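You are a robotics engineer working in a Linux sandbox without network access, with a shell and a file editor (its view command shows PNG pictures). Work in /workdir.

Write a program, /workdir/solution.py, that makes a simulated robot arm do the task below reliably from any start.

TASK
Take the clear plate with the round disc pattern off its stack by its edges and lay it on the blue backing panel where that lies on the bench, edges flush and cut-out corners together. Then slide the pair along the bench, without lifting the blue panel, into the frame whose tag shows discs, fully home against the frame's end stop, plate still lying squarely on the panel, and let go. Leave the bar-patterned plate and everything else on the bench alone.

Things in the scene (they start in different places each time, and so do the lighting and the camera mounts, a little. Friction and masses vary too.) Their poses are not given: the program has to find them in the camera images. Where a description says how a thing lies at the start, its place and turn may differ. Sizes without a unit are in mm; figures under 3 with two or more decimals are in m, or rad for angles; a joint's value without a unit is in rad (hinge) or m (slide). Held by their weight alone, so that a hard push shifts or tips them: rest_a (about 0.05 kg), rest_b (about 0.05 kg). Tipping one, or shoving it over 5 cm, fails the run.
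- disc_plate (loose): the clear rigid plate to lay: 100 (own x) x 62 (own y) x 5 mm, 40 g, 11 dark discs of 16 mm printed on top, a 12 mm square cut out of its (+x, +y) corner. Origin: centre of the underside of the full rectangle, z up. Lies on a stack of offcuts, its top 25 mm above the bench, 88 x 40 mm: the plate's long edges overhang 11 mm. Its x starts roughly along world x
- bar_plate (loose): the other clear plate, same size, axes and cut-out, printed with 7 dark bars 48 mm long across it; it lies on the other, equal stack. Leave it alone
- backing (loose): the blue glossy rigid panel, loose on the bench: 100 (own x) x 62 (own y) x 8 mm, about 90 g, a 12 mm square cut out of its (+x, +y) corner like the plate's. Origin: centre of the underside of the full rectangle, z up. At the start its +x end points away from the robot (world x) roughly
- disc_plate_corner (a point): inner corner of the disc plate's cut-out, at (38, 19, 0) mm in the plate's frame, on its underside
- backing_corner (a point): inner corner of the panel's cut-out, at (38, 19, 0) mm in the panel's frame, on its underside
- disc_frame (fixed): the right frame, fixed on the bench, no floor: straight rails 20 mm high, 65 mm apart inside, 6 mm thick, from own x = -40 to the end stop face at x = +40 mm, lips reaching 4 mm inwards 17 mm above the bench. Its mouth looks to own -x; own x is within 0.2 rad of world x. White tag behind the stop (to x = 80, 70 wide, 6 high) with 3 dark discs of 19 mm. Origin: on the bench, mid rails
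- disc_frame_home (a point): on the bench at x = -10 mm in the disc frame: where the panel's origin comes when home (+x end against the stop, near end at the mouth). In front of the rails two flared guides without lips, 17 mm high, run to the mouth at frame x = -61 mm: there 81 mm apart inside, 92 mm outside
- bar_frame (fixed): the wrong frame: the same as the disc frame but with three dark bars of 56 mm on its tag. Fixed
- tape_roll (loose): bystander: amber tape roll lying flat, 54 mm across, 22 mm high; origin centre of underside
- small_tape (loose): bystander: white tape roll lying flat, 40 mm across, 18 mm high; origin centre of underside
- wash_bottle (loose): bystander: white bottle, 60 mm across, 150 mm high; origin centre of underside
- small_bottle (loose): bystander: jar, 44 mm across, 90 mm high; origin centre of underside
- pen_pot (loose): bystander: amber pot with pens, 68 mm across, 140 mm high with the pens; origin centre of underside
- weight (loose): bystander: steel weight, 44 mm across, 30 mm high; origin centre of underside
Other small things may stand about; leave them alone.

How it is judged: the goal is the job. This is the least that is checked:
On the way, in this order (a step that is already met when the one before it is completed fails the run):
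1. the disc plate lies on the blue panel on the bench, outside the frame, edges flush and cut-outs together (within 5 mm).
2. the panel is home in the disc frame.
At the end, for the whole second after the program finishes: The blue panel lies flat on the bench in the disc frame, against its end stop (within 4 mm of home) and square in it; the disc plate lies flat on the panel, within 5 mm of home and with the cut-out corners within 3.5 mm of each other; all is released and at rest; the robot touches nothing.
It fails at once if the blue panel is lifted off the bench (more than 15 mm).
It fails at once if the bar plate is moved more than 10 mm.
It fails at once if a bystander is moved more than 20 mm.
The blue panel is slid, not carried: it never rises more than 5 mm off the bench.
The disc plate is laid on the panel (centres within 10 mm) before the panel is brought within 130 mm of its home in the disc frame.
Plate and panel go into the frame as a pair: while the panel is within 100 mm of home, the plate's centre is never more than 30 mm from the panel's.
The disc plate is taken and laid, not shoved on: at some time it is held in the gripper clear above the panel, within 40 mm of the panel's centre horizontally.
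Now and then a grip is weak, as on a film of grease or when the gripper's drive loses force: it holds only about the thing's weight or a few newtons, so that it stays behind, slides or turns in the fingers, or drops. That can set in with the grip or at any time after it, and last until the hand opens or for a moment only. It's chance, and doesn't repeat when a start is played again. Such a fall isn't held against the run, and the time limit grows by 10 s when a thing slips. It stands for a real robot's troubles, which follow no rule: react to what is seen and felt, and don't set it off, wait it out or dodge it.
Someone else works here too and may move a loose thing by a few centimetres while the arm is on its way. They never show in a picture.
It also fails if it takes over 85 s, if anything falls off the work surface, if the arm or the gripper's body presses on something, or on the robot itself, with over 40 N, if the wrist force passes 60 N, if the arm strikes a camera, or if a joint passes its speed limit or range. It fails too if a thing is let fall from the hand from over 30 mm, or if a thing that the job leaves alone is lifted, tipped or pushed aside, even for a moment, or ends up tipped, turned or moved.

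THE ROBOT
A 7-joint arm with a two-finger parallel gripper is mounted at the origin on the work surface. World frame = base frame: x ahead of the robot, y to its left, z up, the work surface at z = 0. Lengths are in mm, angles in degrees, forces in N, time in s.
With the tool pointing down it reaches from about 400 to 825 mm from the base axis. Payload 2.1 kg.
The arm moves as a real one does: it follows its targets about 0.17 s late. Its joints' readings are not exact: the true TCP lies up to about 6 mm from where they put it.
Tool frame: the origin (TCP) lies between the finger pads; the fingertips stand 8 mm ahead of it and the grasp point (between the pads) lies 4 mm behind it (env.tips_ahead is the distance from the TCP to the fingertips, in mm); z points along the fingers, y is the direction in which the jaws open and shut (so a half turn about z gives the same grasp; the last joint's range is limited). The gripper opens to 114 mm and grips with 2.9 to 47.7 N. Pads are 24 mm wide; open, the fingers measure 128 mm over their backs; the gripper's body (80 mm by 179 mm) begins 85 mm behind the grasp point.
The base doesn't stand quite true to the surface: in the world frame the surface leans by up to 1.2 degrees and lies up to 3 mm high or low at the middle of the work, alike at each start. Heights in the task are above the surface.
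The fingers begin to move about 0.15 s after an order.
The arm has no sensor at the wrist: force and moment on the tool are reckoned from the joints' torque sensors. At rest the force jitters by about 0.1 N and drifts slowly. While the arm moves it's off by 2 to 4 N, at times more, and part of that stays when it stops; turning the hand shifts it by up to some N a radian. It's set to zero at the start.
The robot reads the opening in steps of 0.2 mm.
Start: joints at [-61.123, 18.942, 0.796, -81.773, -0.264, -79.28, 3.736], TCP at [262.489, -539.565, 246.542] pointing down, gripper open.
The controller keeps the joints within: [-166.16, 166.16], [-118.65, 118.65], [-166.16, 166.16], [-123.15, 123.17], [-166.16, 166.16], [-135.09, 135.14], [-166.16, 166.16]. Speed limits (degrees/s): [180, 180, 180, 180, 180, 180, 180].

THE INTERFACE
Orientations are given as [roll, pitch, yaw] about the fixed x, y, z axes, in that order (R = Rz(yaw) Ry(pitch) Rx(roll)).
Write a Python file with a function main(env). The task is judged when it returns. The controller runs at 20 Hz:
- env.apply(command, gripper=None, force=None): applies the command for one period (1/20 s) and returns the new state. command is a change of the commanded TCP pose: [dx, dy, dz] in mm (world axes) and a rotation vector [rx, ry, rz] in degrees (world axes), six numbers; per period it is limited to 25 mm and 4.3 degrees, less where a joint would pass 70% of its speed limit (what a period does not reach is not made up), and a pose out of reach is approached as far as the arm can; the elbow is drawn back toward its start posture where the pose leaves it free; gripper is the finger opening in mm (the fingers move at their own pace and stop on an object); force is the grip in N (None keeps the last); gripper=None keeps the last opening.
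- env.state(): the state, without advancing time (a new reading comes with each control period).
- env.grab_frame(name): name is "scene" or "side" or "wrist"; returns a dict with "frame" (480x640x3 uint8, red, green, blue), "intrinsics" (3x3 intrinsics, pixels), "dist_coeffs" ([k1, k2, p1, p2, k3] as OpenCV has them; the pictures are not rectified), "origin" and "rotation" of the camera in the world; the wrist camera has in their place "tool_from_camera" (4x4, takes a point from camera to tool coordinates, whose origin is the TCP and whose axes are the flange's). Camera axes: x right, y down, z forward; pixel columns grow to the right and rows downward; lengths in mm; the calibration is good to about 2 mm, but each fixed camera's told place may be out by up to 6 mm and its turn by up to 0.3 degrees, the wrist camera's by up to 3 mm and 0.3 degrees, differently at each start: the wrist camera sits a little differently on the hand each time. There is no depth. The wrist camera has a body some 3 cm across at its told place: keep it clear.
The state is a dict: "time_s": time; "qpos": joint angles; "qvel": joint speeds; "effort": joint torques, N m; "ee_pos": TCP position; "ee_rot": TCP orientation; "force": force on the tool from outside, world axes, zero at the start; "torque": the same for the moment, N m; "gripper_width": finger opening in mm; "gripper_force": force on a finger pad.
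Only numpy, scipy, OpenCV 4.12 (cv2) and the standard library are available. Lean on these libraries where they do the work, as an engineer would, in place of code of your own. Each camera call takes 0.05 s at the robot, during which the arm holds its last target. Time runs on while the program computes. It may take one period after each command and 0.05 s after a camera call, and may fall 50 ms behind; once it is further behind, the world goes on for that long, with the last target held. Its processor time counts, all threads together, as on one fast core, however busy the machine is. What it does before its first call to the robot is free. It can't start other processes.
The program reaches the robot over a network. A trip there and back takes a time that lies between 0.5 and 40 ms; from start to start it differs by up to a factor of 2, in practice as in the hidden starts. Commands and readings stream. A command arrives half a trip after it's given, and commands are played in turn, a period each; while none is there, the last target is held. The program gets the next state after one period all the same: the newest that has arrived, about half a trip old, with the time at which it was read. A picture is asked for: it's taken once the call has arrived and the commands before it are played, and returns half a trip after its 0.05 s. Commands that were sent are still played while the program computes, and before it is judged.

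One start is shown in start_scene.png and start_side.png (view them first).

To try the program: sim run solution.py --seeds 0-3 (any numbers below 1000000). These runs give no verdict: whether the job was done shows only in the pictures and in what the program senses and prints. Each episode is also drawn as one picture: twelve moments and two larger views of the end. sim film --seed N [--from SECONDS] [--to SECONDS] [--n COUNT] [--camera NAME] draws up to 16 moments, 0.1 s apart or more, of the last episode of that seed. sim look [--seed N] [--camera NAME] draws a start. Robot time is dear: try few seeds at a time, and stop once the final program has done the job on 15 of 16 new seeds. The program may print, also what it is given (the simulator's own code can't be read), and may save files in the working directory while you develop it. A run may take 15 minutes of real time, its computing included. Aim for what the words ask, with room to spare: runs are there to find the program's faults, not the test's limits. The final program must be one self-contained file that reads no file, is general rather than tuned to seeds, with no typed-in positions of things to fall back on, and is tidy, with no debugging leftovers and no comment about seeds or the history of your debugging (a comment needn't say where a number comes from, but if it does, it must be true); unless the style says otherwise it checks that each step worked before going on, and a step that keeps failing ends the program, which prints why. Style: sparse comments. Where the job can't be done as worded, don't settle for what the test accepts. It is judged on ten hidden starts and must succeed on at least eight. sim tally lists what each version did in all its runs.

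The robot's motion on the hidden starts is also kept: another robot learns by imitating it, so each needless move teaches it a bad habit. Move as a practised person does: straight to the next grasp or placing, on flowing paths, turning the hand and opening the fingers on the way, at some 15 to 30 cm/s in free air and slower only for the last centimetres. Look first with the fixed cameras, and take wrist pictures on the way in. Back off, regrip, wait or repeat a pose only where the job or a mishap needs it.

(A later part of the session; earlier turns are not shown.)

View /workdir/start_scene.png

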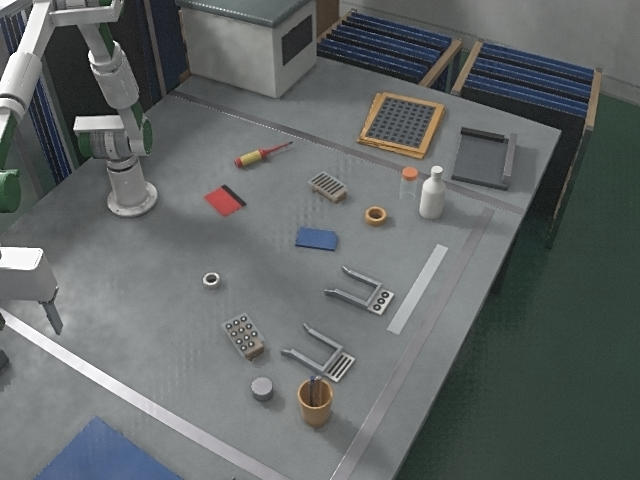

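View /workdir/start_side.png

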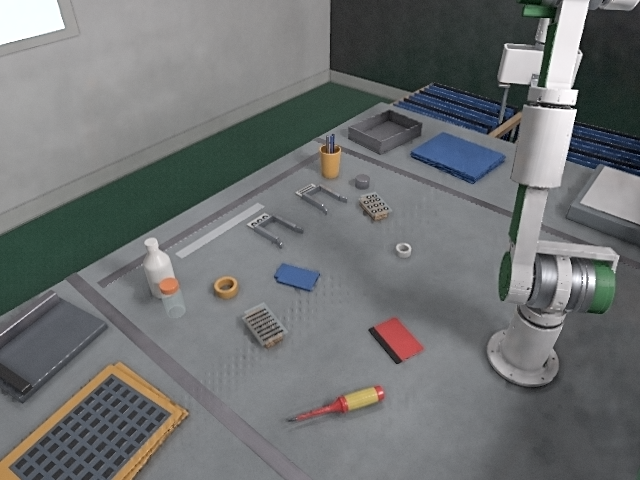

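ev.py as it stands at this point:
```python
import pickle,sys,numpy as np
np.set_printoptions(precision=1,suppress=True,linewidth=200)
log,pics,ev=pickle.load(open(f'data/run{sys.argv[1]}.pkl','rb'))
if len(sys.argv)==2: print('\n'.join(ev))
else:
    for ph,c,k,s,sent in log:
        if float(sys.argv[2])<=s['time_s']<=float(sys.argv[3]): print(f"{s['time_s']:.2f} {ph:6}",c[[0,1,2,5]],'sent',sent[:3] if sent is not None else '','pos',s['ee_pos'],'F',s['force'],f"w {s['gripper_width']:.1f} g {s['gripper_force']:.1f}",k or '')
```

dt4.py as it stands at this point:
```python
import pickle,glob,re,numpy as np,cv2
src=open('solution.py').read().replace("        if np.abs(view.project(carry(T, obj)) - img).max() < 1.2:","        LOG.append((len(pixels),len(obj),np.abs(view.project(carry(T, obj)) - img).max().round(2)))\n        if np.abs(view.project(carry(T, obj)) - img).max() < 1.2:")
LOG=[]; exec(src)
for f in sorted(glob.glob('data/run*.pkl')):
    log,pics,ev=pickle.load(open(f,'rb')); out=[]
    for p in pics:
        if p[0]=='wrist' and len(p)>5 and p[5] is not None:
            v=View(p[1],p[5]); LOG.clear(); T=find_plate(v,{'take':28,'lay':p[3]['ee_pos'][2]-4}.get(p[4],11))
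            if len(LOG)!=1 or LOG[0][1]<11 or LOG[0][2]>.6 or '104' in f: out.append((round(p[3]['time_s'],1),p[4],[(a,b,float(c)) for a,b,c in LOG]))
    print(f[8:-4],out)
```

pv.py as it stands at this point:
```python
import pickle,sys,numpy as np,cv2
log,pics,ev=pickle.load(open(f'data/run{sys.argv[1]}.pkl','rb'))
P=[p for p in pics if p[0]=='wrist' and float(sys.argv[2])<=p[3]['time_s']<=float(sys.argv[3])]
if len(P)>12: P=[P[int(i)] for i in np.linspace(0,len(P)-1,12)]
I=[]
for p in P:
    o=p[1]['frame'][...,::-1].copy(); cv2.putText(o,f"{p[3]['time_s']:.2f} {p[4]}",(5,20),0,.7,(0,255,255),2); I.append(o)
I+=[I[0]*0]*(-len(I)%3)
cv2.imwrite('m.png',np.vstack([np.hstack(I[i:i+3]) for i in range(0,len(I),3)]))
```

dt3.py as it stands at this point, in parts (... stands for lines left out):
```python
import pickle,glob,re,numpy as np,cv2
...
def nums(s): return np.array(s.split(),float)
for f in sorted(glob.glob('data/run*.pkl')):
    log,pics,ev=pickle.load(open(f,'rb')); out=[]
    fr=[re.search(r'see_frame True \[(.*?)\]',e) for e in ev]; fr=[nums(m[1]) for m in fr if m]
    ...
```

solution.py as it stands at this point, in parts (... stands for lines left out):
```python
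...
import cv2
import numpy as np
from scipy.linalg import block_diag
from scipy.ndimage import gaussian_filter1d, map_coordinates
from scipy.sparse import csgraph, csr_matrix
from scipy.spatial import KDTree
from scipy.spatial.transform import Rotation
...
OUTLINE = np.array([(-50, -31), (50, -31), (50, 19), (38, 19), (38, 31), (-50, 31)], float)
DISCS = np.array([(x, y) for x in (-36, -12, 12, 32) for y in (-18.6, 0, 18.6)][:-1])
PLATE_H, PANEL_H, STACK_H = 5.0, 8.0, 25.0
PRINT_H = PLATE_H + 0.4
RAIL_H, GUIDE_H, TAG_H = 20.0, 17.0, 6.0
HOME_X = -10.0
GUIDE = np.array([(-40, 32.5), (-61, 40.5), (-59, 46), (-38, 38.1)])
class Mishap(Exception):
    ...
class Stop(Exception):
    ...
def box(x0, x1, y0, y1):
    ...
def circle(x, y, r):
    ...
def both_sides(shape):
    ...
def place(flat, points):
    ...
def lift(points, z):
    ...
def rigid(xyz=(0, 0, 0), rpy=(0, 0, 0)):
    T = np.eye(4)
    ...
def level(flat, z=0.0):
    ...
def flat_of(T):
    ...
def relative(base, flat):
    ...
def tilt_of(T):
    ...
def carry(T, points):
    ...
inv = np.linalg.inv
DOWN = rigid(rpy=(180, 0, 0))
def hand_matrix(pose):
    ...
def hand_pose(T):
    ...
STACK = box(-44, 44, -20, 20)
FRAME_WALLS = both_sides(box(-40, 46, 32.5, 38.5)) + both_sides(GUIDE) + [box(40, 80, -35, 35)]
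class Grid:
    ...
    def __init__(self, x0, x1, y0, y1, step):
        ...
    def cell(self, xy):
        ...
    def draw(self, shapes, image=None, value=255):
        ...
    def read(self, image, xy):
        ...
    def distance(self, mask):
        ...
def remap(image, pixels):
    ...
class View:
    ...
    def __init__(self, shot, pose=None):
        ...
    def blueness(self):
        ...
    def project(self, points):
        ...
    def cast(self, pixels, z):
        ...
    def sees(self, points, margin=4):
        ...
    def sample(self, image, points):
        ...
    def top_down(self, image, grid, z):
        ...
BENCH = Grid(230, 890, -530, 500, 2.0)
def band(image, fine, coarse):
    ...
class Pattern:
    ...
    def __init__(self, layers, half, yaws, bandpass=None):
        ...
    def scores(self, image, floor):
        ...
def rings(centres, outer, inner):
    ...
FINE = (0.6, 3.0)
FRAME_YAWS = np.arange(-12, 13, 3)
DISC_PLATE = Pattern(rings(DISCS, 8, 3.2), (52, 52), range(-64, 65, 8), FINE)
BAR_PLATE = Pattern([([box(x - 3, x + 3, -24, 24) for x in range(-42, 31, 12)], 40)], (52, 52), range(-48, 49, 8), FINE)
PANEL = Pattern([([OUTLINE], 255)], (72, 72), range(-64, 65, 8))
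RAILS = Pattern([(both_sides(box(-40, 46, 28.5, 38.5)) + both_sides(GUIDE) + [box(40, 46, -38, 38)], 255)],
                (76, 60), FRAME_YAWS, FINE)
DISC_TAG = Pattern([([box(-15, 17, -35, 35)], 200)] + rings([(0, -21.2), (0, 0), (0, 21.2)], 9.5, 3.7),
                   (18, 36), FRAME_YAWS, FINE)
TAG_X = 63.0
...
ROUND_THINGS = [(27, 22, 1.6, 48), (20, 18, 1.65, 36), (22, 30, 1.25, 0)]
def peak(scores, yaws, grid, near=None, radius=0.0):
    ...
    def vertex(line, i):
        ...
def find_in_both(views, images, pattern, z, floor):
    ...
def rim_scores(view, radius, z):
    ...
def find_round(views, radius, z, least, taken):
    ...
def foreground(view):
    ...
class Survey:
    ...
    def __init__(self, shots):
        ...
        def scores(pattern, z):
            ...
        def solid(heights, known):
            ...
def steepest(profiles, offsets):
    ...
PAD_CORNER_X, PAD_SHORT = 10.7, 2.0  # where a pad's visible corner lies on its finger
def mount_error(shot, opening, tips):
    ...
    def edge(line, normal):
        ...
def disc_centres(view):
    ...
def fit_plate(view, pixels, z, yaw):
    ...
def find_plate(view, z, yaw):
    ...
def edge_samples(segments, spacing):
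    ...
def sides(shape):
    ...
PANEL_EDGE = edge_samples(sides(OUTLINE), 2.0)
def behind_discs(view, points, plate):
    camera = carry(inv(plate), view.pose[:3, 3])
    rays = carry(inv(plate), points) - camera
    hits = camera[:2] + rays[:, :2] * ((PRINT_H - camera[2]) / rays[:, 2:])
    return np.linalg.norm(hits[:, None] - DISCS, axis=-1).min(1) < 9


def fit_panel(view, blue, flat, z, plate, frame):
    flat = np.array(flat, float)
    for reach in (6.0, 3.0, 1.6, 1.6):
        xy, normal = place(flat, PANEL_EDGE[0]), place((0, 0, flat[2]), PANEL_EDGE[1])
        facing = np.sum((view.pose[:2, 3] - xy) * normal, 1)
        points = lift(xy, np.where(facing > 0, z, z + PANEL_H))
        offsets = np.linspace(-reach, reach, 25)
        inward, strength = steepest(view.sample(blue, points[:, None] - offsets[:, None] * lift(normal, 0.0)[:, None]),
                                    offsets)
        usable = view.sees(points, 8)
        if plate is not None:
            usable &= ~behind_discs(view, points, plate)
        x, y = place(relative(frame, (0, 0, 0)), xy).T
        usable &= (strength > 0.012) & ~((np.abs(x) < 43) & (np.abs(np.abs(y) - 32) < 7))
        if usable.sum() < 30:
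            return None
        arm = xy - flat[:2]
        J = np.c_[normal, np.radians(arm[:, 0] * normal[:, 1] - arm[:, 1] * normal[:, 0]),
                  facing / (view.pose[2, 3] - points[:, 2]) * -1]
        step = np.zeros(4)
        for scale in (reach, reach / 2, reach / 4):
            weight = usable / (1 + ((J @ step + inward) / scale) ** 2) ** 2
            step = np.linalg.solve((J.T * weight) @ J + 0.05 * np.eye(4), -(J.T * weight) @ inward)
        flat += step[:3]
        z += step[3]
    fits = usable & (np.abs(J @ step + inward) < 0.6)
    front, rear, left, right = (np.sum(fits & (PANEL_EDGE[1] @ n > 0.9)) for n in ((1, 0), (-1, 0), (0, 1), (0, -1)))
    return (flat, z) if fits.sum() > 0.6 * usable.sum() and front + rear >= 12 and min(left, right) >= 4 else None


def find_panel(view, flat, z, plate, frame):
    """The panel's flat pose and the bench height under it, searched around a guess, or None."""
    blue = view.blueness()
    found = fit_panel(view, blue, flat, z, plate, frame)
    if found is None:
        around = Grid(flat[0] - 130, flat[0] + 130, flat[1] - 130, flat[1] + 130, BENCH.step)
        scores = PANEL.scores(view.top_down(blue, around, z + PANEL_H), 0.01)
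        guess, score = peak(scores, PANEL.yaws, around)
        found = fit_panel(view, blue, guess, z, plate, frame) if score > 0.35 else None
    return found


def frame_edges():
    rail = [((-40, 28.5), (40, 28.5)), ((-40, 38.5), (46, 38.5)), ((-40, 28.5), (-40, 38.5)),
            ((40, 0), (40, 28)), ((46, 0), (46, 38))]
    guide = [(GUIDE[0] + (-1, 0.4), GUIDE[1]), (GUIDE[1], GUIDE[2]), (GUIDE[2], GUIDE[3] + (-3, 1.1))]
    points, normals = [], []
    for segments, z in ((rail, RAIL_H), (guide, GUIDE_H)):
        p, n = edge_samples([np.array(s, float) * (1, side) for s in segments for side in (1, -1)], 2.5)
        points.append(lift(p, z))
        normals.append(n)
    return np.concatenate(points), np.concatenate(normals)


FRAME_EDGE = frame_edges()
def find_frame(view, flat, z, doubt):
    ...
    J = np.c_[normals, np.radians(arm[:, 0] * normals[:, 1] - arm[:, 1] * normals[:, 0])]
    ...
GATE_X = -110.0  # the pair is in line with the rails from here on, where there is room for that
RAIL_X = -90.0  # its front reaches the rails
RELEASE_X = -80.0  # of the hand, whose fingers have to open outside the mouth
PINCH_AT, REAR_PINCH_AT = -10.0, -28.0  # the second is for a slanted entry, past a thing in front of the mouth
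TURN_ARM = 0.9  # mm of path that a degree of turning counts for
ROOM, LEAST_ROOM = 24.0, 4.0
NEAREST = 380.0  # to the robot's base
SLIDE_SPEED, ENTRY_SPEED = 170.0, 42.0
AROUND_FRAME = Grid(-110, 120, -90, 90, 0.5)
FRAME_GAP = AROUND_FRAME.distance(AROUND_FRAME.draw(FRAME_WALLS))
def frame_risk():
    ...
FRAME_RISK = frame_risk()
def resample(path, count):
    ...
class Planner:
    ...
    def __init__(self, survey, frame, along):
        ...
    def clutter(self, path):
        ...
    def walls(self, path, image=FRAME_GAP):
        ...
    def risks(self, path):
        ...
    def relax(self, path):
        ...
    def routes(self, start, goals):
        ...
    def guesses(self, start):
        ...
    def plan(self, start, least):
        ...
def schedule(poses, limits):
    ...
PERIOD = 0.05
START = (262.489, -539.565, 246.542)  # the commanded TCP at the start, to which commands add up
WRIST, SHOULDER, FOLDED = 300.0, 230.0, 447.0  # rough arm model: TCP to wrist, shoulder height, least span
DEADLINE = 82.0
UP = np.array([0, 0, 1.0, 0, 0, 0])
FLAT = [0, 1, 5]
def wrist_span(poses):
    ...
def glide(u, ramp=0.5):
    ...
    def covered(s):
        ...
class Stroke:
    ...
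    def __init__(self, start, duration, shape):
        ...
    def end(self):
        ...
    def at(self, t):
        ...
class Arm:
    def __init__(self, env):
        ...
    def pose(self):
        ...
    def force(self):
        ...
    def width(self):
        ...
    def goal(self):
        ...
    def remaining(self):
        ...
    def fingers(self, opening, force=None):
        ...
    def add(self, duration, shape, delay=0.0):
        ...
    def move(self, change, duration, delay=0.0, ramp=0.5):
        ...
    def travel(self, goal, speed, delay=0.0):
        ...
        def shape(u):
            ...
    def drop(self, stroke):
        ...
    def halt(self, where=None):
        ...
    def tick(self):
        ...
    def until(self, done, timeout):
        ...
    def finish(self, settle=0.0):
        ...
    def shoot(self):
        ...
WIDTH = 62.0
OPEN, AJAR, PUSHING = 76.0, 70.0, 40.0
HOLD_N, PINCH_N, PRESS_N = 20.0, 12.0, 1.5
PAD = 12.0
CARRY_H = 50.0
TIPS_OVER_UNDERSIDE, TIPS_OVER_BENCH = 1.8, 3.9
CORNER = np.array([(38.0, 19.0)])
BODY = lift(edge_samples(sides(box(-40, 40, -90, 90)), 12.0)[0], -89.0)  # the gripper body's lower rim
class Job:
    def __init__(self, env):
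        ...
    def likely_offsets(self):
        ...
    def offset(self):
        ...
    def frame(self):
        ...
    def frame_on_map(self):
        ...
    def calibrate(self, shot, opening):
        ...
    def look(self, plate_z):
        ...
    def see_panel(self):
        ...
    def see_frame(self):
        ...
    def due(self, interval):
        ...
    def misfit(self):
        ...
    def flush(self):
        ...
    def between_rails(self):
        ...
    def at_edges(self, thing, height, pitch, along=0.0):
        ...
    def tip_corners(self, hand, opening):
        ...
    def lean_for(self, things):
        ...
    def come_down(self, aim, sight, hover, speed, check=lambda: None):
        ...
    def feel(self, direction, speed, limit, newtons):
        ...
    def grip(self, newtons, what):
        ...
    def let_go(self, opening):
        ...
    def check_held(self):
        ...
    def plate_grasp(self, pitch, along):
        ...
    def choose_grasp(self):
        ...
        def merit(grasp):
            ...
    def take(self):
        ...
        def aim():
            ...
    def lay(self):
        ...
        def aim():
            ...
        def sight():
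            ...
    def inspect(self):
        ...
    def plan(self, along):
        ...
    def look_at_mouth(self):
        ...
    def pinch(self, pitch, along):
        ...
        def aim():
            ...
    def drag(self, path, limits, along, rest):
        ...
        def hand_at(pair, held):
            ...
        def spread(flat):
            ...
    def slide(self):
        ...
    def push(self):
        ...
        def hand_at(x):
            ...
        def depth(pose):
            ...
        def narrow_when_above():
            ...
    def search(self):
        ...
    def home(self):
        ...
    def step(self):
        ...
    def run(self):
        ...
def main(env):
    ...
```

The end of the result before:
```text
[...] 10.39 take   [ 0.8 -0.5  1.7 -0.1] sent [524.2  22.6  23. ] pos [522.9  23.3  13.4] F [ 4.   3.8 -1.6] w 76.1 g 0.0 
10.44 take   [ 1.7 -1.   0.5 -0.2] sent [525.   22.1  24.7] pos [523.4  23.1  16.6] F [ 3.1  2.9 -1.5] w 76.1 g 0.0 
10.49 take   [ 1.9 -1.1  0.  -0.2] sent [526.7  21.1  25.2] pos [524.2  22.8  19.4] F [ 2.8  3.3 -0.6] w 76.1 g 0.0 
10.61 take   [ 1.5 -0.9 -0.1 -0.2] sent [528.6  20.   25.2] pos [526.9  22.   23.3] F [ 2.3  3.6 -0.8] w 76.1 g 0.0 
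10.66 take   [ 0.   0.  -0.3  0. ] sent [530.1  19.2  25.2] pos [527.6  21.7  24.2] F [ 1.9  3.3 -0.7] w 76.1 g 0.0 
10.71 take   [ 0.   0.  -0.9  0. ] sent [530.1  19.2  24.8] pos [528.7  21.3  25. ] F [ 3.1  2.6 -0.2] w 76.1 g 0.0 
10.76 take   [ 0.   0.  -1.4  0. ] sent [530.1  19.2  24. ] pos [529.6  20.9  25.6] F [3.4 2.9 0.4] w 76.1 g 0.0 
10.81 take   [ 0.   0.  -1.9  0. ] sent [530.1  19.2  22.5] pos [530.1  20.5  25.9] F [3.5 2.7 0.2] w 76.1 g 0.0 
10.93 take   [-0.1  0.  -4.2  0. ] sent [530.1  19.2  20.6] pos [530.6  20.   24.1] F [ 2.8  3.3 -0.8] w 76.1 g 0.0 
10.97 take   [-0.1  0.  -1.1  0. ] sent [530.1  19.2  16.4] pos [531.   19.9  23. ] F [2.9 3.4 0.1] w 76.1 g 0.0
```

```bash
cd /workdir && cat devtail.py; python3 ev.py 607 | head -60; python3 pv.py 607 6.4 10.2; ls data | head -150; ls *.py
```

View /workdir/m.png

```text


import pickle as _pk, time as _tm
_main = main
class _Env:
    def __init__(s, env): s.e=env; s.tips_ahead=env.tips_ahead; s.log=[]; s.pics=[]; s.ev=[]; s.job=None; s.phase=''
    def state(s): return s.e.state()
    def apply(s,c,**k):
        st=s.e.apply(c,**k); s.log.append((s.phase,np.array(c),k,st,s.job.arm.sent.copy() if s.job is not None and hasattr(s.job,'arm') else None)); return st
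    def grab_frame(s,n):
        a=s.e.state(); f=s.e.grab_frame(n); s.pics.append([n,f,a,s.e.state(),s.phase,None]); return f
def main(env):
    E=_Env(env); np.set_printoptions(precision=1,suppress=True,linewidth=200)
    def wrap(name,after=None):
        f=getattr(Job,name)
        def g(self,*a,**k):
            E.job=self; old=E.phase
            if after is None: E.phase=name; E.ev.append(f"{env.state()['time_s']:.2f} == {name}")
            try: r=f(self,*a,**k)
            finally: E.phase=old
            if after: E.ev.append(f"{env.state()['time_s']:.2f}   {name} {r} {after(self) if r else ''}")
            return r
        setattr(Job,name,g)
    for n in ('__init__','take','lay','pinch','slide','drag','push','search','grip','feel'): wrap(n)
    def lk(j):
        E.pics[-1][5]=j.view.pose.copy(); return f"{hand_pose(j.plate_seen@DOWN)} hand {hand_pose(j.hand)}"
    wrap('choose_grasp',lambda j:''); wrap('look',lk); wrap('see_panel',lambda j:f"{j.panel} z {j.bench:.1f} misfit {j.misfit():.1f} inframe {relative(j.frame,j.panel)}"); wrap('see_frame',lambda j:f"{j.frame} prior {j.survey.frame+j.offset}")
    if 'DEVHOOK' in globals(): DEVHOOK(E,env)
    try: _main(E)
    finally:
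        j=E.job; t=env.state()['time_s']
        try: print(f"END t={t:.1f} panel {relative(j.frame,j.panel)} plate {relative(j.frame,flat_of(j.plate))} offs {list(j.offsets.values())} mount {None if j.mount is None else j.mount[:3,3]}")
        except Exception as e: print(e)
        try:
            rm=[(BENCH.read(j.survey.tall_gap,carry(rigid(l[3]['ee_pos'],l[3]['ee_rot']),BODY)[:,:2]-j.offset[:2]).min().round(),l[0]) for l in E.log[::3] if l[3]['ee_pos'][2]<62]
            print('tall room',*min(rm),[e[-10:] for e in E.ev if 'choose' in e])
        except Exception as e: print(e)
        for n in ('scene','side'): E.grab_frame(n)
        f=f'data/r_{_tm.time_ns()}.pkl'; print('FILE',f); _pk.dump((E.log,E.pics,E.ev),open(f,'wb'))
0.00 == __init__
0.68 == take
0.68   choose_grasp (0, 0) 
3.70   look False 
3.92   look True [416.7 225.4  21.4   0.2   0.2 -19.1] hand [413.5 201.7  92.3  -0.1  -0.1 -18.6]
4.23   look True [416.5 225.7  20.9  -0.2   0.3 -19.1] hand [414.3 229.3  84.7   0.   -0.1 -17.7]
4.55   look True [416.5 225.9  21.   -0.1   0.4 -19.1] hand [418.8 224.3  64.2   0.1  -0.1 -19.6]
4.85 == grip
5.20 == lay
6.62   look True [484.5  88.7  52.2   0.1   0.1  -8.5] hand [483.4  88.6  62.4   0.1  -0.2  -8.5]
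6.62   see_panel True [526.6   6.3  -4.1] z -4.8 misfit 95.7 inframe [-160.9  -94.4   -5.1]
6.92   look True [514.8  29.2  51.    0.2   0.1  -4.9] hand [513.7  29.   61.4   0.1  -0.3  -4.7]
6.92   see_panel True [525.6   9.6  -4.2] z -1.4 misfit 44.5 inframe [-161.9  -91.2   -5.2]
7.24   look True [526.5  11.5  37.1   0.2   0.3  -4.1] hand [525.5  11.3  47.5   0.1  -0.1  -4. ]
7.24   see_panel True [526.8   8.   -4.2] z -1.6 misfit 30.7 inframe [-160.7  -92.8   -5.2]
7.54 == feel
8.31   look True [526.9   8.    5.1  -0.    0.4  -4.4] hand [525.9   7.8  15.3  -0.   -0.   -4.3]
8.31   see_panel True [528.9   8.   -4.3] z -2.0 misfit 2.0 inframe [-161.5  -95.1   -5.3]
8.31   see_frame False 
8.31 == slide
8.31 == pinch
8.96 == grip
9.26 == drag
9.62   look True [527.5   9.5   5.5  -0.3   0.3  -4.4] hand [519.3   9.8   9.4  -0.3   0.1  -4.3]
9.62   see_panel True [540.    8.5  -4.3] z -2.0 misfit 12.6 inframe [-150.4  -94.7   -5.3]
9.62 == search
10.04   look True [530.1  19.2   5.4   0.2   0.3  -4.1] hand [522.1  22.1   8.   -0.    0.2  -3.7]
10.04   see_panel True [542.8  18.2  -4. ] z -2.2 misfit 12.7 inframe [-147.5  -85.1   -5. ]
10.04   see_frame False 
10.04 == take
10.04   choose_grasp (0, 0) 
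10.56   look True [530.1  19.2   5.3   0.1   0.2  -4.1] hand [524.5  22.8  20.   -0.    0.1  -3.6]
10.88   look True [529.9  19.3   5.    0.    0.5  -4.1] hand [530.1  20.4  25.7   0.   -0.2  -4.1]
11.07 == grip
11.43 == lay
11.53   look True [530.   19.    5.1  -0.1   0.5  -4.2] hand [530.7  18.6  15.4   0.   -0.1  -4.3]
11.53   see_panel True [542.6  18.3  -4. ] z -1.8 misfit 12.7 inframe [-147.6  -85.    -5. ]
11.85   look True [533.9  18.8   6.   -0.1   0.9  -4. ] hand [534.7  18.5  16.2  -0.1   0.4  -4.2]
11.85   see_panel True [542.5  18.4  -4. ] z -1.5 misfit 8.6 inframe [-147.8  -84.9   -5. ]
12.05 == feel
12.87   look True [543.9  18.3   5.4  -0.1   0.3  -4.1] hand [544.6  18.   15.4   0.   -0.1  -4.3]
12.87   see_panel True [541.9  18.4  -4.1] z -3.3 misfit 2.0 inframe [-148.3  -84.9   -5.1]
12.87   see_frame False 
12.87 == slide
12.87 == pinch
13.57 == grip
13.87 == drag
14.23   look True [543.9  21.8   5.5   0.    0.4  -4.2] hand [531.8  22.4   9.3  -0.    0.   -4.1]
14.23   see_panel True [542.   21.8  -4. ] z -3.0 misfit 2.0 inframe [-148.2  -81.5   -5. ]
14.23   see_frame False 
14.55   look True [551.8  52.4   5.6   0.    0.5  -2. ] hand [539.8  52.5   9.5  -0.    0.1  -2. ]
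14.55   see_panel True [550.   52.4  -1.8] z -2.8 misfit 2.0 inframe [-139.7  -51.1   -2.8]
14.55   see_frame False 
14.87   look True [566.8  91.9   5.6  -0.1   0.4   0.4] hand [554.7  91.5   9.3  -0.   -0.    0.4]
14.87   see_panel True [564.9  91.8   0.6] z -2.9 misfit 1.9 inframe [-124.   -11.9   -0.4]
14.87   see_frame True [685.   98.2   0.3] prior [688.7 105.9   1. ]
15.33   look True [586.1  99.3   5.7  -0.    0.4  -1.6] hand [574.   99.3   9.5   0.1  -0.   -1.5]
15.33   see_panel True [584.2  99.2  -1.4] z -2.7 misfit 1.9 inframe [-100.7    1.5   -1.7]
15.33   see_frame True [686.3  98.8  -0.4] prior [688.7 105.9   1. ]
16.09   look True [614.7 100.1   5.9  -0.    0.4  -1. ] hand [602.6 100.    9.7   0.1  -0.   -0.9]
keep112.pk
look16.png
look17.png
look18.png
look19.png
look20.png
look21.png
look22.png
look23.png
look24.png
look25.png
look26.png
look27.png
look28.png
look29.png
look30.png
look31.png
look32.png
look33.png
look34.png
look35.png
look36.png
look37.png
look38.png
look39.png
look40.png
look41.png
look42.png
look43.png
look44.png
look45.png
p1_0.pkl
p1_12.pkl
run0.pkl
run1.pkl
run10.pkl
run102.pkl
run104.pkl
run11.pkl
run112.pkl
run12.pkl
run120.pkl
run121.pkl
run13.pkl
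run14.pkl
run15.pkl
run18.pkl
run19.pkl
run2.pkl
run212.pkl
run25.pkl
run28.pkl
run3.pkl
run305.pkl
run35.pkl
run4.pkl
run41.pkl
run412.pkl
run5.pkl
run607.pkl
run7.pkl
run8.pkl
run9.pkl
shots200.pkl
shots203.pkl
shots208.pkl
shots305.pkl
shots412.pkl
shots414.pkl
shots500.pkl
shots505.pkl
shots600.pkl
shots601.pkl
start0.pkl
start1.pkl
start10.pkl
start11.pkl
start12.pkl
start13.pkl
start14.pkl
start15.pkl
start2.pkl
start3.pkl
start4.pkl
start5.pkl
start6.pkl
start7.pkl
start8.pkl
start9.pkl
weak112.pk
allmap.py
common.py
cs.py
cs2.py
cs3.py
cs4.py
cs5.py
dev.py
devtail.py
df.py
df2.py
dt.py
dt10.py
dt11.py
dt2.py
dt3.py
dt4.py
dt5.py
dt6.py
dt7.py
dt8.py
dt9.py
ev.py
fit.py
gate.py
grab.py
hook_drop.py
hook_hop.py
hook_low.py
hook_skew.py
hook_tmp.py
hook_touch.py
hull.py
ih.py
lane.py
lat.py
m112.py
pl.py
probe0.py
probe1.py
prof.py
pv.py
reg.py
reg2.py
rim.py
solution.py
st.py
t1.py
t2.py
t3.py
t4.py
t5.py
t6.py
tr.py
vis.py
```

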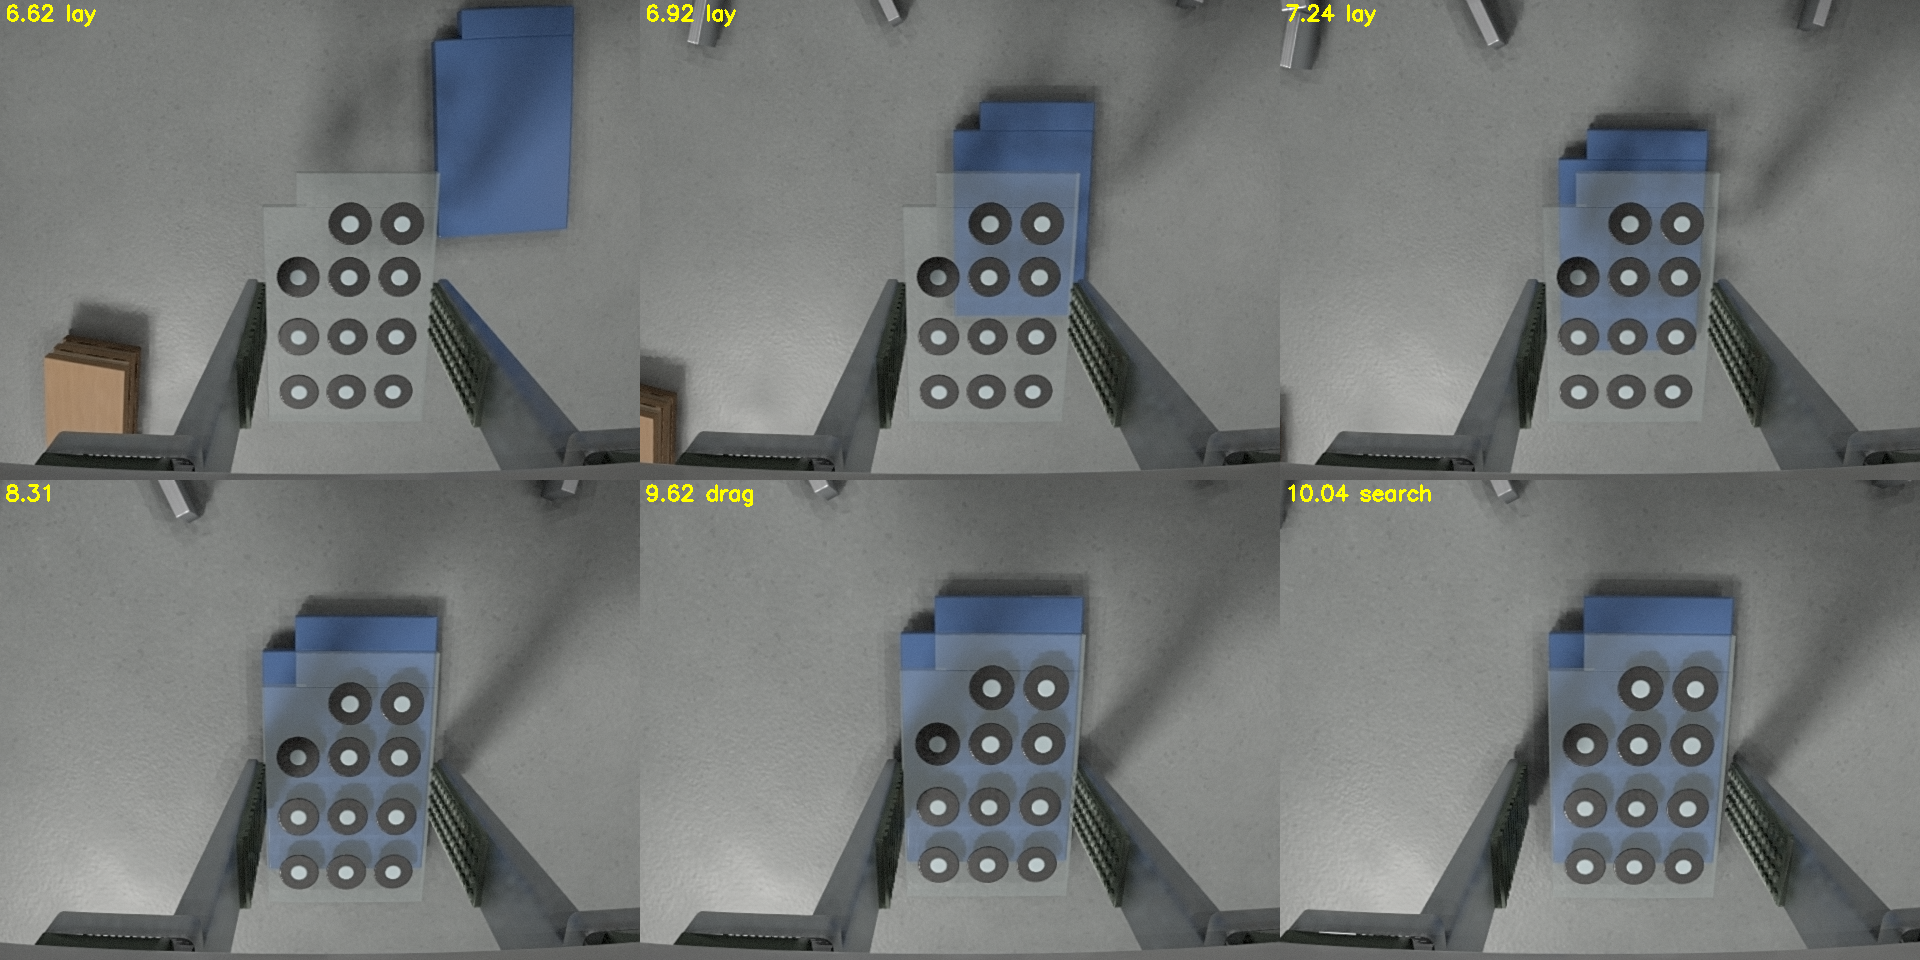

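```bash
cd /workdir && cp solution.py old/sol_v34.py && python3 - <<'P'
s=open('solution.py').read()
old="""    fits = usable & (np.abs(J @ step + inward) < 0.6)
"""
new="""    outside, inside = view.sample(blue, points[:, None] + [[2.5], [-2.5]] * lift(normal, 0.0)[:, None]).T
    fits = usable & (np.abs(J @ step + inward) < 0.6) & (inside - outside > 0.03)  # a seam in the panel is no edge
"""
assert old in s
open('solution.py','w').write(s.replace(old,new))
P
cat > reg3.py <<'P'
import pickle,glob,re,sys,numpy as np,importlib.util
def load(p):
    sp=importlib.util.spec_from_file_location('m',p); m=importlib.util.module_from_spec(sp); sp.loader.exec_module(m); return m
O,N=load('old/sol_v34.py'),load('solution.py')
rng=np.random.default_rng(0); tot={}
for f in sorted(glob.glob('data/run*.pkl')):
    log,pics,ev=pickle.load(open(f,'rb'))
    for p in pics:
        if p[0]!='wrist' or p[5] is None: continue
        t=f"{p[3]['time_s']:.2f}"
        e=[x for x in ev if 'see_panel True' in x and abs(float(x.split()[0])-float(t))<0.06]
        if not e: continue
        m=re.search(r'True \[(.*?)\] z (\S+) misfit \S+ inframe \[(.*?)\]',e[0])
        if not m: continue
        flat=np.array(m[1].split(),float); z=float(m[2]); inf=np.array(m[3].split(),float)
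        frame=N.flat_of(N.level(flat)@N.inv(N.level(inf)))
        v=N.View(p[1],p[5]); l=[x for x in ev if 'look True' in x and abs(float(x.split()[0])-float(t))<0.06]
        pz=float(re.search(r'True \[(.*?)\]',l[0])[1].split()[2]) if l else z+8
        plate=N.find_plate(v,pz+5,flat[2])
        ref=N.find_panel(v,flat,z,plate,frame); ro=O.find_panel(v,flat,z,plate,frame)
        if (ref is None)!=(ro is None) or (ref is not None and np.abs(ref[0]-ro[0]).max()>1): print(f,t,p[4],'old',ro and ro[0].round(1),'new',ref and ref[0].round(1))
        if ref is None: continue
        for d in [(-12,0,0),(12,0,0),(0,12,0),(0,-12,0),(*rng.uniform(-16,16,2),rng.uniform(-5,5)),(*rng.uniform(-35,35,2),rng.uniform(-10,10))]:
            g=N.flat_of(N.level(ref[0])@N.level(d))
            for n,M in (('old',O),('new',N)):
                r=M.find_panel(v,g,z,plate,frame)
                k='none' if r is None else 'ok' if np.abs(r[0]-ref[0]).max()<2 else 'WRONG'
                tot[n,k]=tot.get((n,k),0)+1
                if n=='new' and k=='WRONG': print('  wrong',f,t,p[4],np.round(d,1),N.relative(ref[0],r[0]).round(1),round(r[1]-ref[1],1))
print(tot)
P
python3 reg3.py
```

```text
  wrong data/run112.pkl 6.56 lay [-12   0   0] [-14.2  -2.5   0.3] -4.5
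  wrong data/run12.pkl 6.45  [12  0  0] [17.7 -0.1 -0.1] -0.8
  wrong data/run121.pkl 8.72  [  0 -12   0] [  0.1 -15.7   0. ] 0.2
  wrong data/run14.pkl 11.57  [ 0 12  0] [-0.1 15.9 -0. ] -0.3
  wrong data/run305.pkl 5.33 lay [-7.1  6.6  0.5] [-5.4  9.1  0. ] -31.0
  wrong data/run35.pkl 11.89  [ 0 12  0] [-0.   6.4 -0.2] -0.2
  wrong data/run412.pkl 11.10 pinch [-12   0   0] [-2.3  3.1 -0.7] -7.5
  wrong data/run412.pkl 11.10 pinch [ 0 12  0] [-2.2  3.  -0.6] -7.2
  wrong data/run412.pkl 11.10 pinch [  0 -12   0] [-2.3  3.  -1.3] -7.0
  wrong data/run412.pkl 17.32 drag [-12   0   0] [ 0.000e+00 -1.000e-01 -1.798e+02] 0.0
  wrong data/run412.pkl 17.32 drag [12  0  0] [   0.2   -0.5 -179.2] 0.3
  wrong data/run412.pkl 17.32 drag [ 0 12  0] [ 1.000e-01 -5.000e-01 -1.791e+02] 0.4
  wrong data/run412.pkl 17.32 drag [  0 -12   0] [   0.2   -0.5 -179.1] 0.3
  wrong data/run412.pkl 17.32 drag [ -8.4 -15.9  -4.7] [ 0.000e+00 -1.000e-01 -1.797e+02] 0.1
  wrong data/run412.pkl 17.32 drag [ 34.3 -17.8  -9.2] [   0.2   -0.5 -179.1] 0.3
  wrong data/run412.pkl 17.63 drag [-12   0   0] [   0.   -0. -180.] -0.0
  wrong data/run412.pkl 17.63 drag [12  0  0] [   0.   -0. -180.] -0.0
  wrong data/run412.pkl 17.63 drag [ 0 12  0] [   0.   -0. -180.] -0.0
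  wrong data/run412.pkl 17.63 drag [  0 -12   0] [   0.   -0. -180.] -0.0
  wrong data/run412.pkl 17.63 drag [16.3 30.6 -2.1] [   0.    -0.  -179.9] -0.0
data/run607.pkl 6.62 lay old [526.6   6.3  -4.1] new [538.2   6.3  -4.3]
data/run607.pkl 6.92 lay old [525.6   9.6  -4.2] new [538.3   8.7  -4.3]
data/run607.pkl 7.24 lay old [526.8   8.   -4.2] new [539.8   7.   -4.1]
data/run607.pkl 8.31  old [528.9   8.   -4.3] new [539.5   7.2  -4.3]
  wrong data/run607.pkl 8.31  [12  0  0] [12.5  0.  -0.2] 0.3
  wrong data/run607.pkl 9.62 drag [12  0  0] [12.3  0.  -0.1] 0.2
  wrong data/run607.pkl 9.62 drag [ 0 12  0] [ 0.2 15.3 -0.4] -0.3
  wrong data/run607.pkl 12.87  [ 0 12  0] [-0.7 15.5  0. ] -1.2
  wrong data/run607.pkl 12.87  [-1.  15.1  0.7] [-0.7 15.5  0. ] -1.2
  wrong data/run607.pkl 14.87 drag [-6.3 13.3 -3.1] [-0.1 15.7  0.2] -0.3
data/run8.pkl 6.59 lay old [470.3 118.8  29.9] new [479.  124.7  29.9]
{('old', 'WRONG'): 137, ('new', 'ok'): 1471, ('old', 'ok'): 1363, ('old', 'none'): 204, ('new', 'none'): 207, ('new', 'WRONG'): 26}
```

```bash
cd /workdir && python3 - <<'P'
s=open('solution.py').read()
s=s.replace("    front, rear, left, right = (np.sum(fits","    global DBG; vis=view.sees(points,8); DBG=(np.sum(vis&(outside>0.7*np.median(inside[fits]))) if fits.any() else -1, fits.sum()/max(vis.sum(),1), fits.sum(), np.median(inside[fits]) if fits.any() else 0, np.median(outside[fits]) if fits.any() else 0, np.sum(vis&(outside>np.median((0.75*inside+0.25*outside)[fits]))) if fits.any() else -1)\n    front, rear, left, right = (np.sum(fits")
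open('dbg_sol.py','w').write(s)
r=open('reg3.py').read().replace("load('solution.py')","load('dbg_sol.py')").replace("(('old',O),('new',N))","(('new',N),)")
r=r.replace("if n=='new' and k=='WRONG': print(","if k=='ok': OK.append(N.DBG)\n                if n=='new' and k=='WRONG': print(np.round(N.DBG,2),").replace("tot={}","tot={};OK=[];np.set_printoptions(suppress=True,linewidth=200)")
r+="print(np.percentile(OK,[0,1,5,50,95,99,100],axis=0).round(2))\n"
open('reg4.py','w').write(r)
P
python3 reg4.py 2>&1 | grep -v Warn
```

```text
[37.    0.44 72.    0.23  0.04 35.  ]   wrong data/run112.pkl 6.56 lay [-12   0   0] [-14.2  -2.5   0.3] -4.5
[ 8.    0.47 76.    0.15  0.02  4.  ]   wrong data/run12.pkl 6.45  [12  0  0] [17.7 -0.1 -0.1] -0.8
[21.    0.28 46.    0.09  0.01 21.  ]   wrong data/run121.pkl 8.72  [  0 -12   0] [  0.1 -15.7   0. ] 0.2
[ 8.    0.32 52.    0.13  0.01  8.  ]   wrong data/run14.pkl 11.57  [ 0 12  0] [-0.1 15.9 -0. ] -0.3
[31.    0.52 85.    0.2   0.03 27.  ]   wrong data/run305.pkl 5.33 lay [-7.1  6.6  0.5] [-5.4  9.1  0. ] -31.0
[ 1.    0.27 43.    0.16  0.02  1.  ]   wrong data/run35.pkl 11.89  [ 0 12  0] [-0.   6.4 -0.2] -0.2
[ 3.    0.51 83.    0.13 -0.    2.  ]   wrong data/run412.pkl 11.10 pinch [-12   0   0] [-2.3  3.1 -0.7] -7.5
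[ 3.    0.51 82.    0.13 -0.    2.  ]   wrong data/run412.pkl 11.10 pinch [ 0 12  0] [-2.2  3.  -0.6] -7.2
[ 4.    0.49 79.    0.12 -0.01  3.  ]   wrong data/run412.pkl 11.10 pinch [  0 -12   0] [-2.3  3.  -1.3] -7.0
[  1.    0.8 129.    0.1  -0.    1. ]   wrong data/run412.pkl 17.32 drag [-12   0   0] [   0.    -0.1 -179.8] 0.0
[  1.     0.64 103.     0.1   -0.     1.  ]   wrong data/run412.pkl 17.32 drag [12  0  0] [   0.2   -0.5 -179.2] 0.3
[ 3.   0.6 97.   0.1 -0.   1. ]   wrong data/run412.pkl 17.32 drag [ 0 12  0] [   0.1   -0.5 -179.1] 0.4
[ 3.   0.6 98.   0.1 -0.   1. ]   wrong data/run412.pkl 17.32 drag [  0 -12   0] [   0.2   -0.5 -179.1] 0.3
[  1.     0.78 127.     0.1   -0.     1.  ]   wrong data/run412.pkl 17.32 drag [ -8.4 -15.9  -4.7] [   0.    -0.1 -179.7] 0.1
[ 3.   0.6 98.   0.1 -0.   1. ]   wrong data/run412.pkl 17.32 drag [ 34.3 -17.8  -9.2] [   0.2   -0.5 -179.1] 0.3
[  1.     0.83 134.     0.09   0.     0.  ]   wrong data/run412.pkl 17.63 drag [-12   0   0] [   0.   -0. -180.] -0.0
[  1.     0.83 134.     0.09   0.     0.  ]   wrong data/run412.pkl 17.63 drag [12  0  0] [   0.   -0. -180.] -0.0
[  1.     0.83 135.     0.09   0.     0.  ]   wrong data/run412.pkl 17.63 drag [ 0 12  0] [   0.   -0. -180.] -0.0
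[  1.     0.83 134.     0.09   0.     0.  ]   wrong data/run412.pkl 17.63 drag [  0 -12   0] [   0.   -0. -180.] -0.0
[  1.     0.83 135.     0.09   0.     0.  ]   wrong data/run412.pkl 17.63 drag [16.3 30.6 -2.1] [   0.    -0.  -179.9] -0.0
data/run607.pkl 6.62 lay old [526.6   6.3  -4.1] new [538.2   6.3  -4.3]
data/run607.pkl 6.92 lay old [525.6   9.6  -4.2] new [538.3   8.7  -4.3]
data/run607.pkl 7.24 lay old [526.8   8.   -4.2] new [539.8   7.   -4.1]
data/run607.pkl 8.31  old [528.9   8.   -4.3] new [539.5   7.2  -4.3]
[13.    0.53 86.    0.13  0.   11.  ]   wrong data/run607.pkl 8.31  [12  0  0] [12.5  0.  -0.2] 0.3
[13.    0.54 88.    0.13  0.   11.  ]   wrong data/run607.pkl 9.62 drag [12  0  0] [12.3  0.  -0.1] 0.2
[ 6.    0.18 29.    0.27  0.01  6.  ]   wrong data/run607.pkl 9.62 drag [ 0 12  0] [ 0.2 15.3 -0.4] -0.3
[12.    0.29 47.    0.14  0.01  9.  ]   wrong data/run607.pkl 12.87  [ 0 12  0] [-0.7 15.5  0. ] -1.2
[11.    0.29 47.    0.14  0.01  9.  ]   wrong data/run607.pkl 12.87  [-1.  15.1  0.7] [-0.7 15.5  0. ] -1.2
[10.    0.34 55.    0.14  0.01  8.  ]   wrong data/run607.pkl 14.87 drag [-6.3 13.3 -3.1] [-0.1 15.7  0.2] -0.3
data/run8.pkl 6.59 lay old [470.3 118.8  29.9] new [479.  124.7  29.9]
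{('new', 'ok'): 1471, ('new', 'none'): 207, ('new', 'WRONG'): 26}
[[  0.     0.32  44.     0.07  -0.01   0.  ]
 [  0.     0.36  51.7    0.08  -0.01   0.  ]
 [  0.     0.46  75.     0.08  -0.01   0.  ]
 [  1.     0.76 122.     0.12   0.01   1.  ]
 [  5.     0.96 155.     0.26   0.02   4.  ]
 [  7.3    0.98 158.     0.27   0.03   6.3 ]
 [ 22.     1.   161.     0.31   0.04  21.  ]]
```

```bash
cd /workdir && python3 - <<'P'
s=open('solution.py').read()
def rep(a,b):
    global s
    assert s.count(a)==1,a
    s=s.replace(a,b)
rep("def fit_panel(view, blue, flat, z, plate, frame):\n","def fit_panel(view, blue, flat, z, plate, frame, spill):\n    \"\"\"Fit the outline to the edges near a guess; blue may show outside it at up to `spill` points.\"\"\"\n")
rep("""    return (flat, z) if fits.sum() > 0.6 * usable.sum() and front + rear >= 12 and min(left, right) >= 4 else None
""","""    if fits.sum() <= 0.6 * usable.sum() or front + rear < 12 or min(left, right) < 4:
        return None
    return (flat, z) if np.sum(view.sees(points) & (outside > 0.7 * np.median(inside[fits]))) <= spill else None
""")
rep("found = fit_panel(view, blue, flat, z, plate, frame)\n","found = fit_panel(view, blue, flat, z, plate, frame, 7)\n")
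rep("fit_panel(view, blue, guess, z, plate, frame) if","fit_panel(view, blue, guess, z, plate, frame, 25) if")
open('solution.py','w').write(s)
P
python3 reg3.py | grep -v 'run412.pkl 17'; awk 'length>120' solution.py
```

```bash
cd /workdir && sim film --seed 612 --from 2.4 --to 5.4 --n 16 --camera wrist; sim film --seed 613 --from 2.4 --to 5.4 --n 16 --camera wrist
```

```text
data/run1.pkl 12.72  old [689.4 -25.    9.6] new None
data/run14.pkl 15.13  old [574.  167.9   3.1] new None
data/run18.pkl 17.15  old [618.6 -26.8   8.5] new None
data/run25.pkl 15.35  old [ 6.194e+02  2.054e+02 -4.000e-01] new None
  wrong data/run35.pkl 11.89  [ 0 12  0] [-0.   6.4 -0.2] -0.2
  wrong data/run412.pkl 11.10 pinch [-12   0   0] [-2.3  3.1 -0.7] -7.5
  wrong data/run412.pkl 11.10 pinch [ 0 12  0] [-2.2  3.  -0.6] -7.2
  wrong data/run412.pkl 11.10 pinch [  0 -12   0] [-2.3  3.  -1.3] -7.0
  wrong data/run412.pkl 11.10 pinch [ 14.7 -10.8  -4.1] [-2.3  3.  -0.5] -7.3
  wrong data/run412.pkl 11.10 pinch [-13.6  10.   -4.6] [-2.3  3.2 -1. ] -7.5
data/run607.pkl 6.62 lay old [526.6   6.3  -4.1] new [538.2   6.3  -4.3]
data/run607.pkl 6.92 lay old [525.6   9.6  -4.2] new [538.3   8.7  -4.3]
data/run607.pkl 7.24 lay old [526.8   8.   -4.2] new [539.8   7.   -4.1]
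data/run607.pkl 8.31  old [528.9   8.   -4.3] new [539.5   7.2  -4.3]
  wrong data/run607.pkl 9.62 drag [ 0 12  0] [ 0.2 15.3 -0.4] -0.3
  wrong data/run607.pkl 9.62 drag [-6.8  9.7 -3.1] [ 0.2 15.4 -0.5] -0.0
data/run7.pkl 13.95  old [692.  143.1 -10.5] new None
data/run8.pkl 6.59 lay old [470.3 118.8  29.9] new [479.  124.7  29.9]
data/run8.pkl 15.59  old [599.8  84.9 -11.5] new None
{('old', 'WRONG'): 139, ('new', 'ok'): 1475, ('old', 'ok'): 1358, ('old', 'none'): 171, ('new', 'none'): 173, ('new', 'WRONG'): 20}
```

```text
picture: /workdir/pics/part_4_612.png
picture: /workdir/pics/part_5_613.png
```

```bash
cd /workdir && python3 - <<'P'
s=open('solution.py').read()
def rep(a,b):
    global s
    assert s.count(a)==1,a
    s=s.replace(a,b)
rep("def fit_panel(view, blue, flat, z, plate, frame, spill):\n    \"\"\"Fit the outline to the edges near a guess; blue may show outside it at up to `spill` points.\"\"\"\n",
    "def fit_panel(view, blue, flat, z, plate, frame):\n    \"\"\"The outline's fit to the edges near a guess, and at how many points blue shows outside it.\"\"\"\n")
rep("""        if usable.sum() < 30:
            return None
""","""        if usable.sum() < 30:
            return None, np.inf
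""")
rep("""min(left, right) < 4:
        return None
    return (flat, z) if np.sum(view.sees(points) & (outside > 0.7 * np.median(inside[fits]))) <= spill else None
""","""min(left, right) < 4:
        return None, np.inf
    return (flat, z), np.sum(view.sees(points) & (outside > 0.7 * np.median(inside[fits])))
""")
a=s.index("    found = fit_panel(view, blue, flat, z, plate, frame, 7)"); b=s.index("def frame_edges")
s=s[:a]+"""    found, spill = fit_panel(view, blue, flat, z, plate, frame)
    if spill > 7:
        around = Grid(flat[0] - 130, flat[0] + 130, flat[1] - 130, flat[1] + 130, BENCH.step)
        scores = PANEL.scores(view.top_down(blue, around, z + PANEL_H), 0.01)
        guess, score = peak(scores, PANEL.yaws, around)
        other, other_spill = fit_panel(view, blue, guess, z, plate, frame)
        if score > 0.35 and other_spill < spill:
            return other
    return found


"""+s[b:]
open('solution.py','w').write(s)
P
python3 reg3.py | grep -v 'run412.pkl 17'; awk 'length>120' solution.py; grep -n fit_panel solution.py
```

View /workdir/pics/part_4_612.png

View /workdir/pics/part_5_613.png

```text
  wrong data/run35.pkl 11.89  [ 0 12  0] [-0.   6.4 -0.2] -0.2
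  wrong data/run412.pkl 11.10 pinch [-12   0   0] [-2.3  3.1 -0.7] -7.5
  wrong data/run412.pkl 11.10 pinch [ 0 12  0] [-2.2  3.  -0.6] -7.2
  wrong data/run412.pkl 11.10 pinch [  0 -12   0] [-2.3  3.  -1.3] -7.0
data/run607.pkl 6.62 lay old [526.6   6.3  -4.1] new [538.2   6.3  -4.3]
data/run607.pkl 6.92 lay old [525.6   9.6  -4.2] new [538.3   8.7  -4.3]
data/run607.pkl 7.24 lay old [526.8   8.   -4.2] new [539.8   7.   -4.1]
data/run607.pkl 8.31  old [528.9   8.   -4.3] new [539.5   7.2  -4.3]
  wrong data/run607.pkl 9.62 drag [ 0 12  0] [ 0.2 15.3 -0.4] -0.3
data/run8.pkl 6.59 lay old [470.3 118.8  29.9] new [479.  124.7  29.9]
{('old', 'WRONG'): 137, ('new', 'ok'): 1481, ('old', 'ok'): 1363, ('old', 'none'): 204, ('new', 'none'): 207, ('new', 'WRONG'): 16}
500:def fit_panel(view, blue, flat, z, plate, frame):
537:    found, spill = fit_panel(view, blue, flat, z, plate, frame)
542:        other, other_spill = fit_panel(view, blue, guess, z, plate, frame)
```

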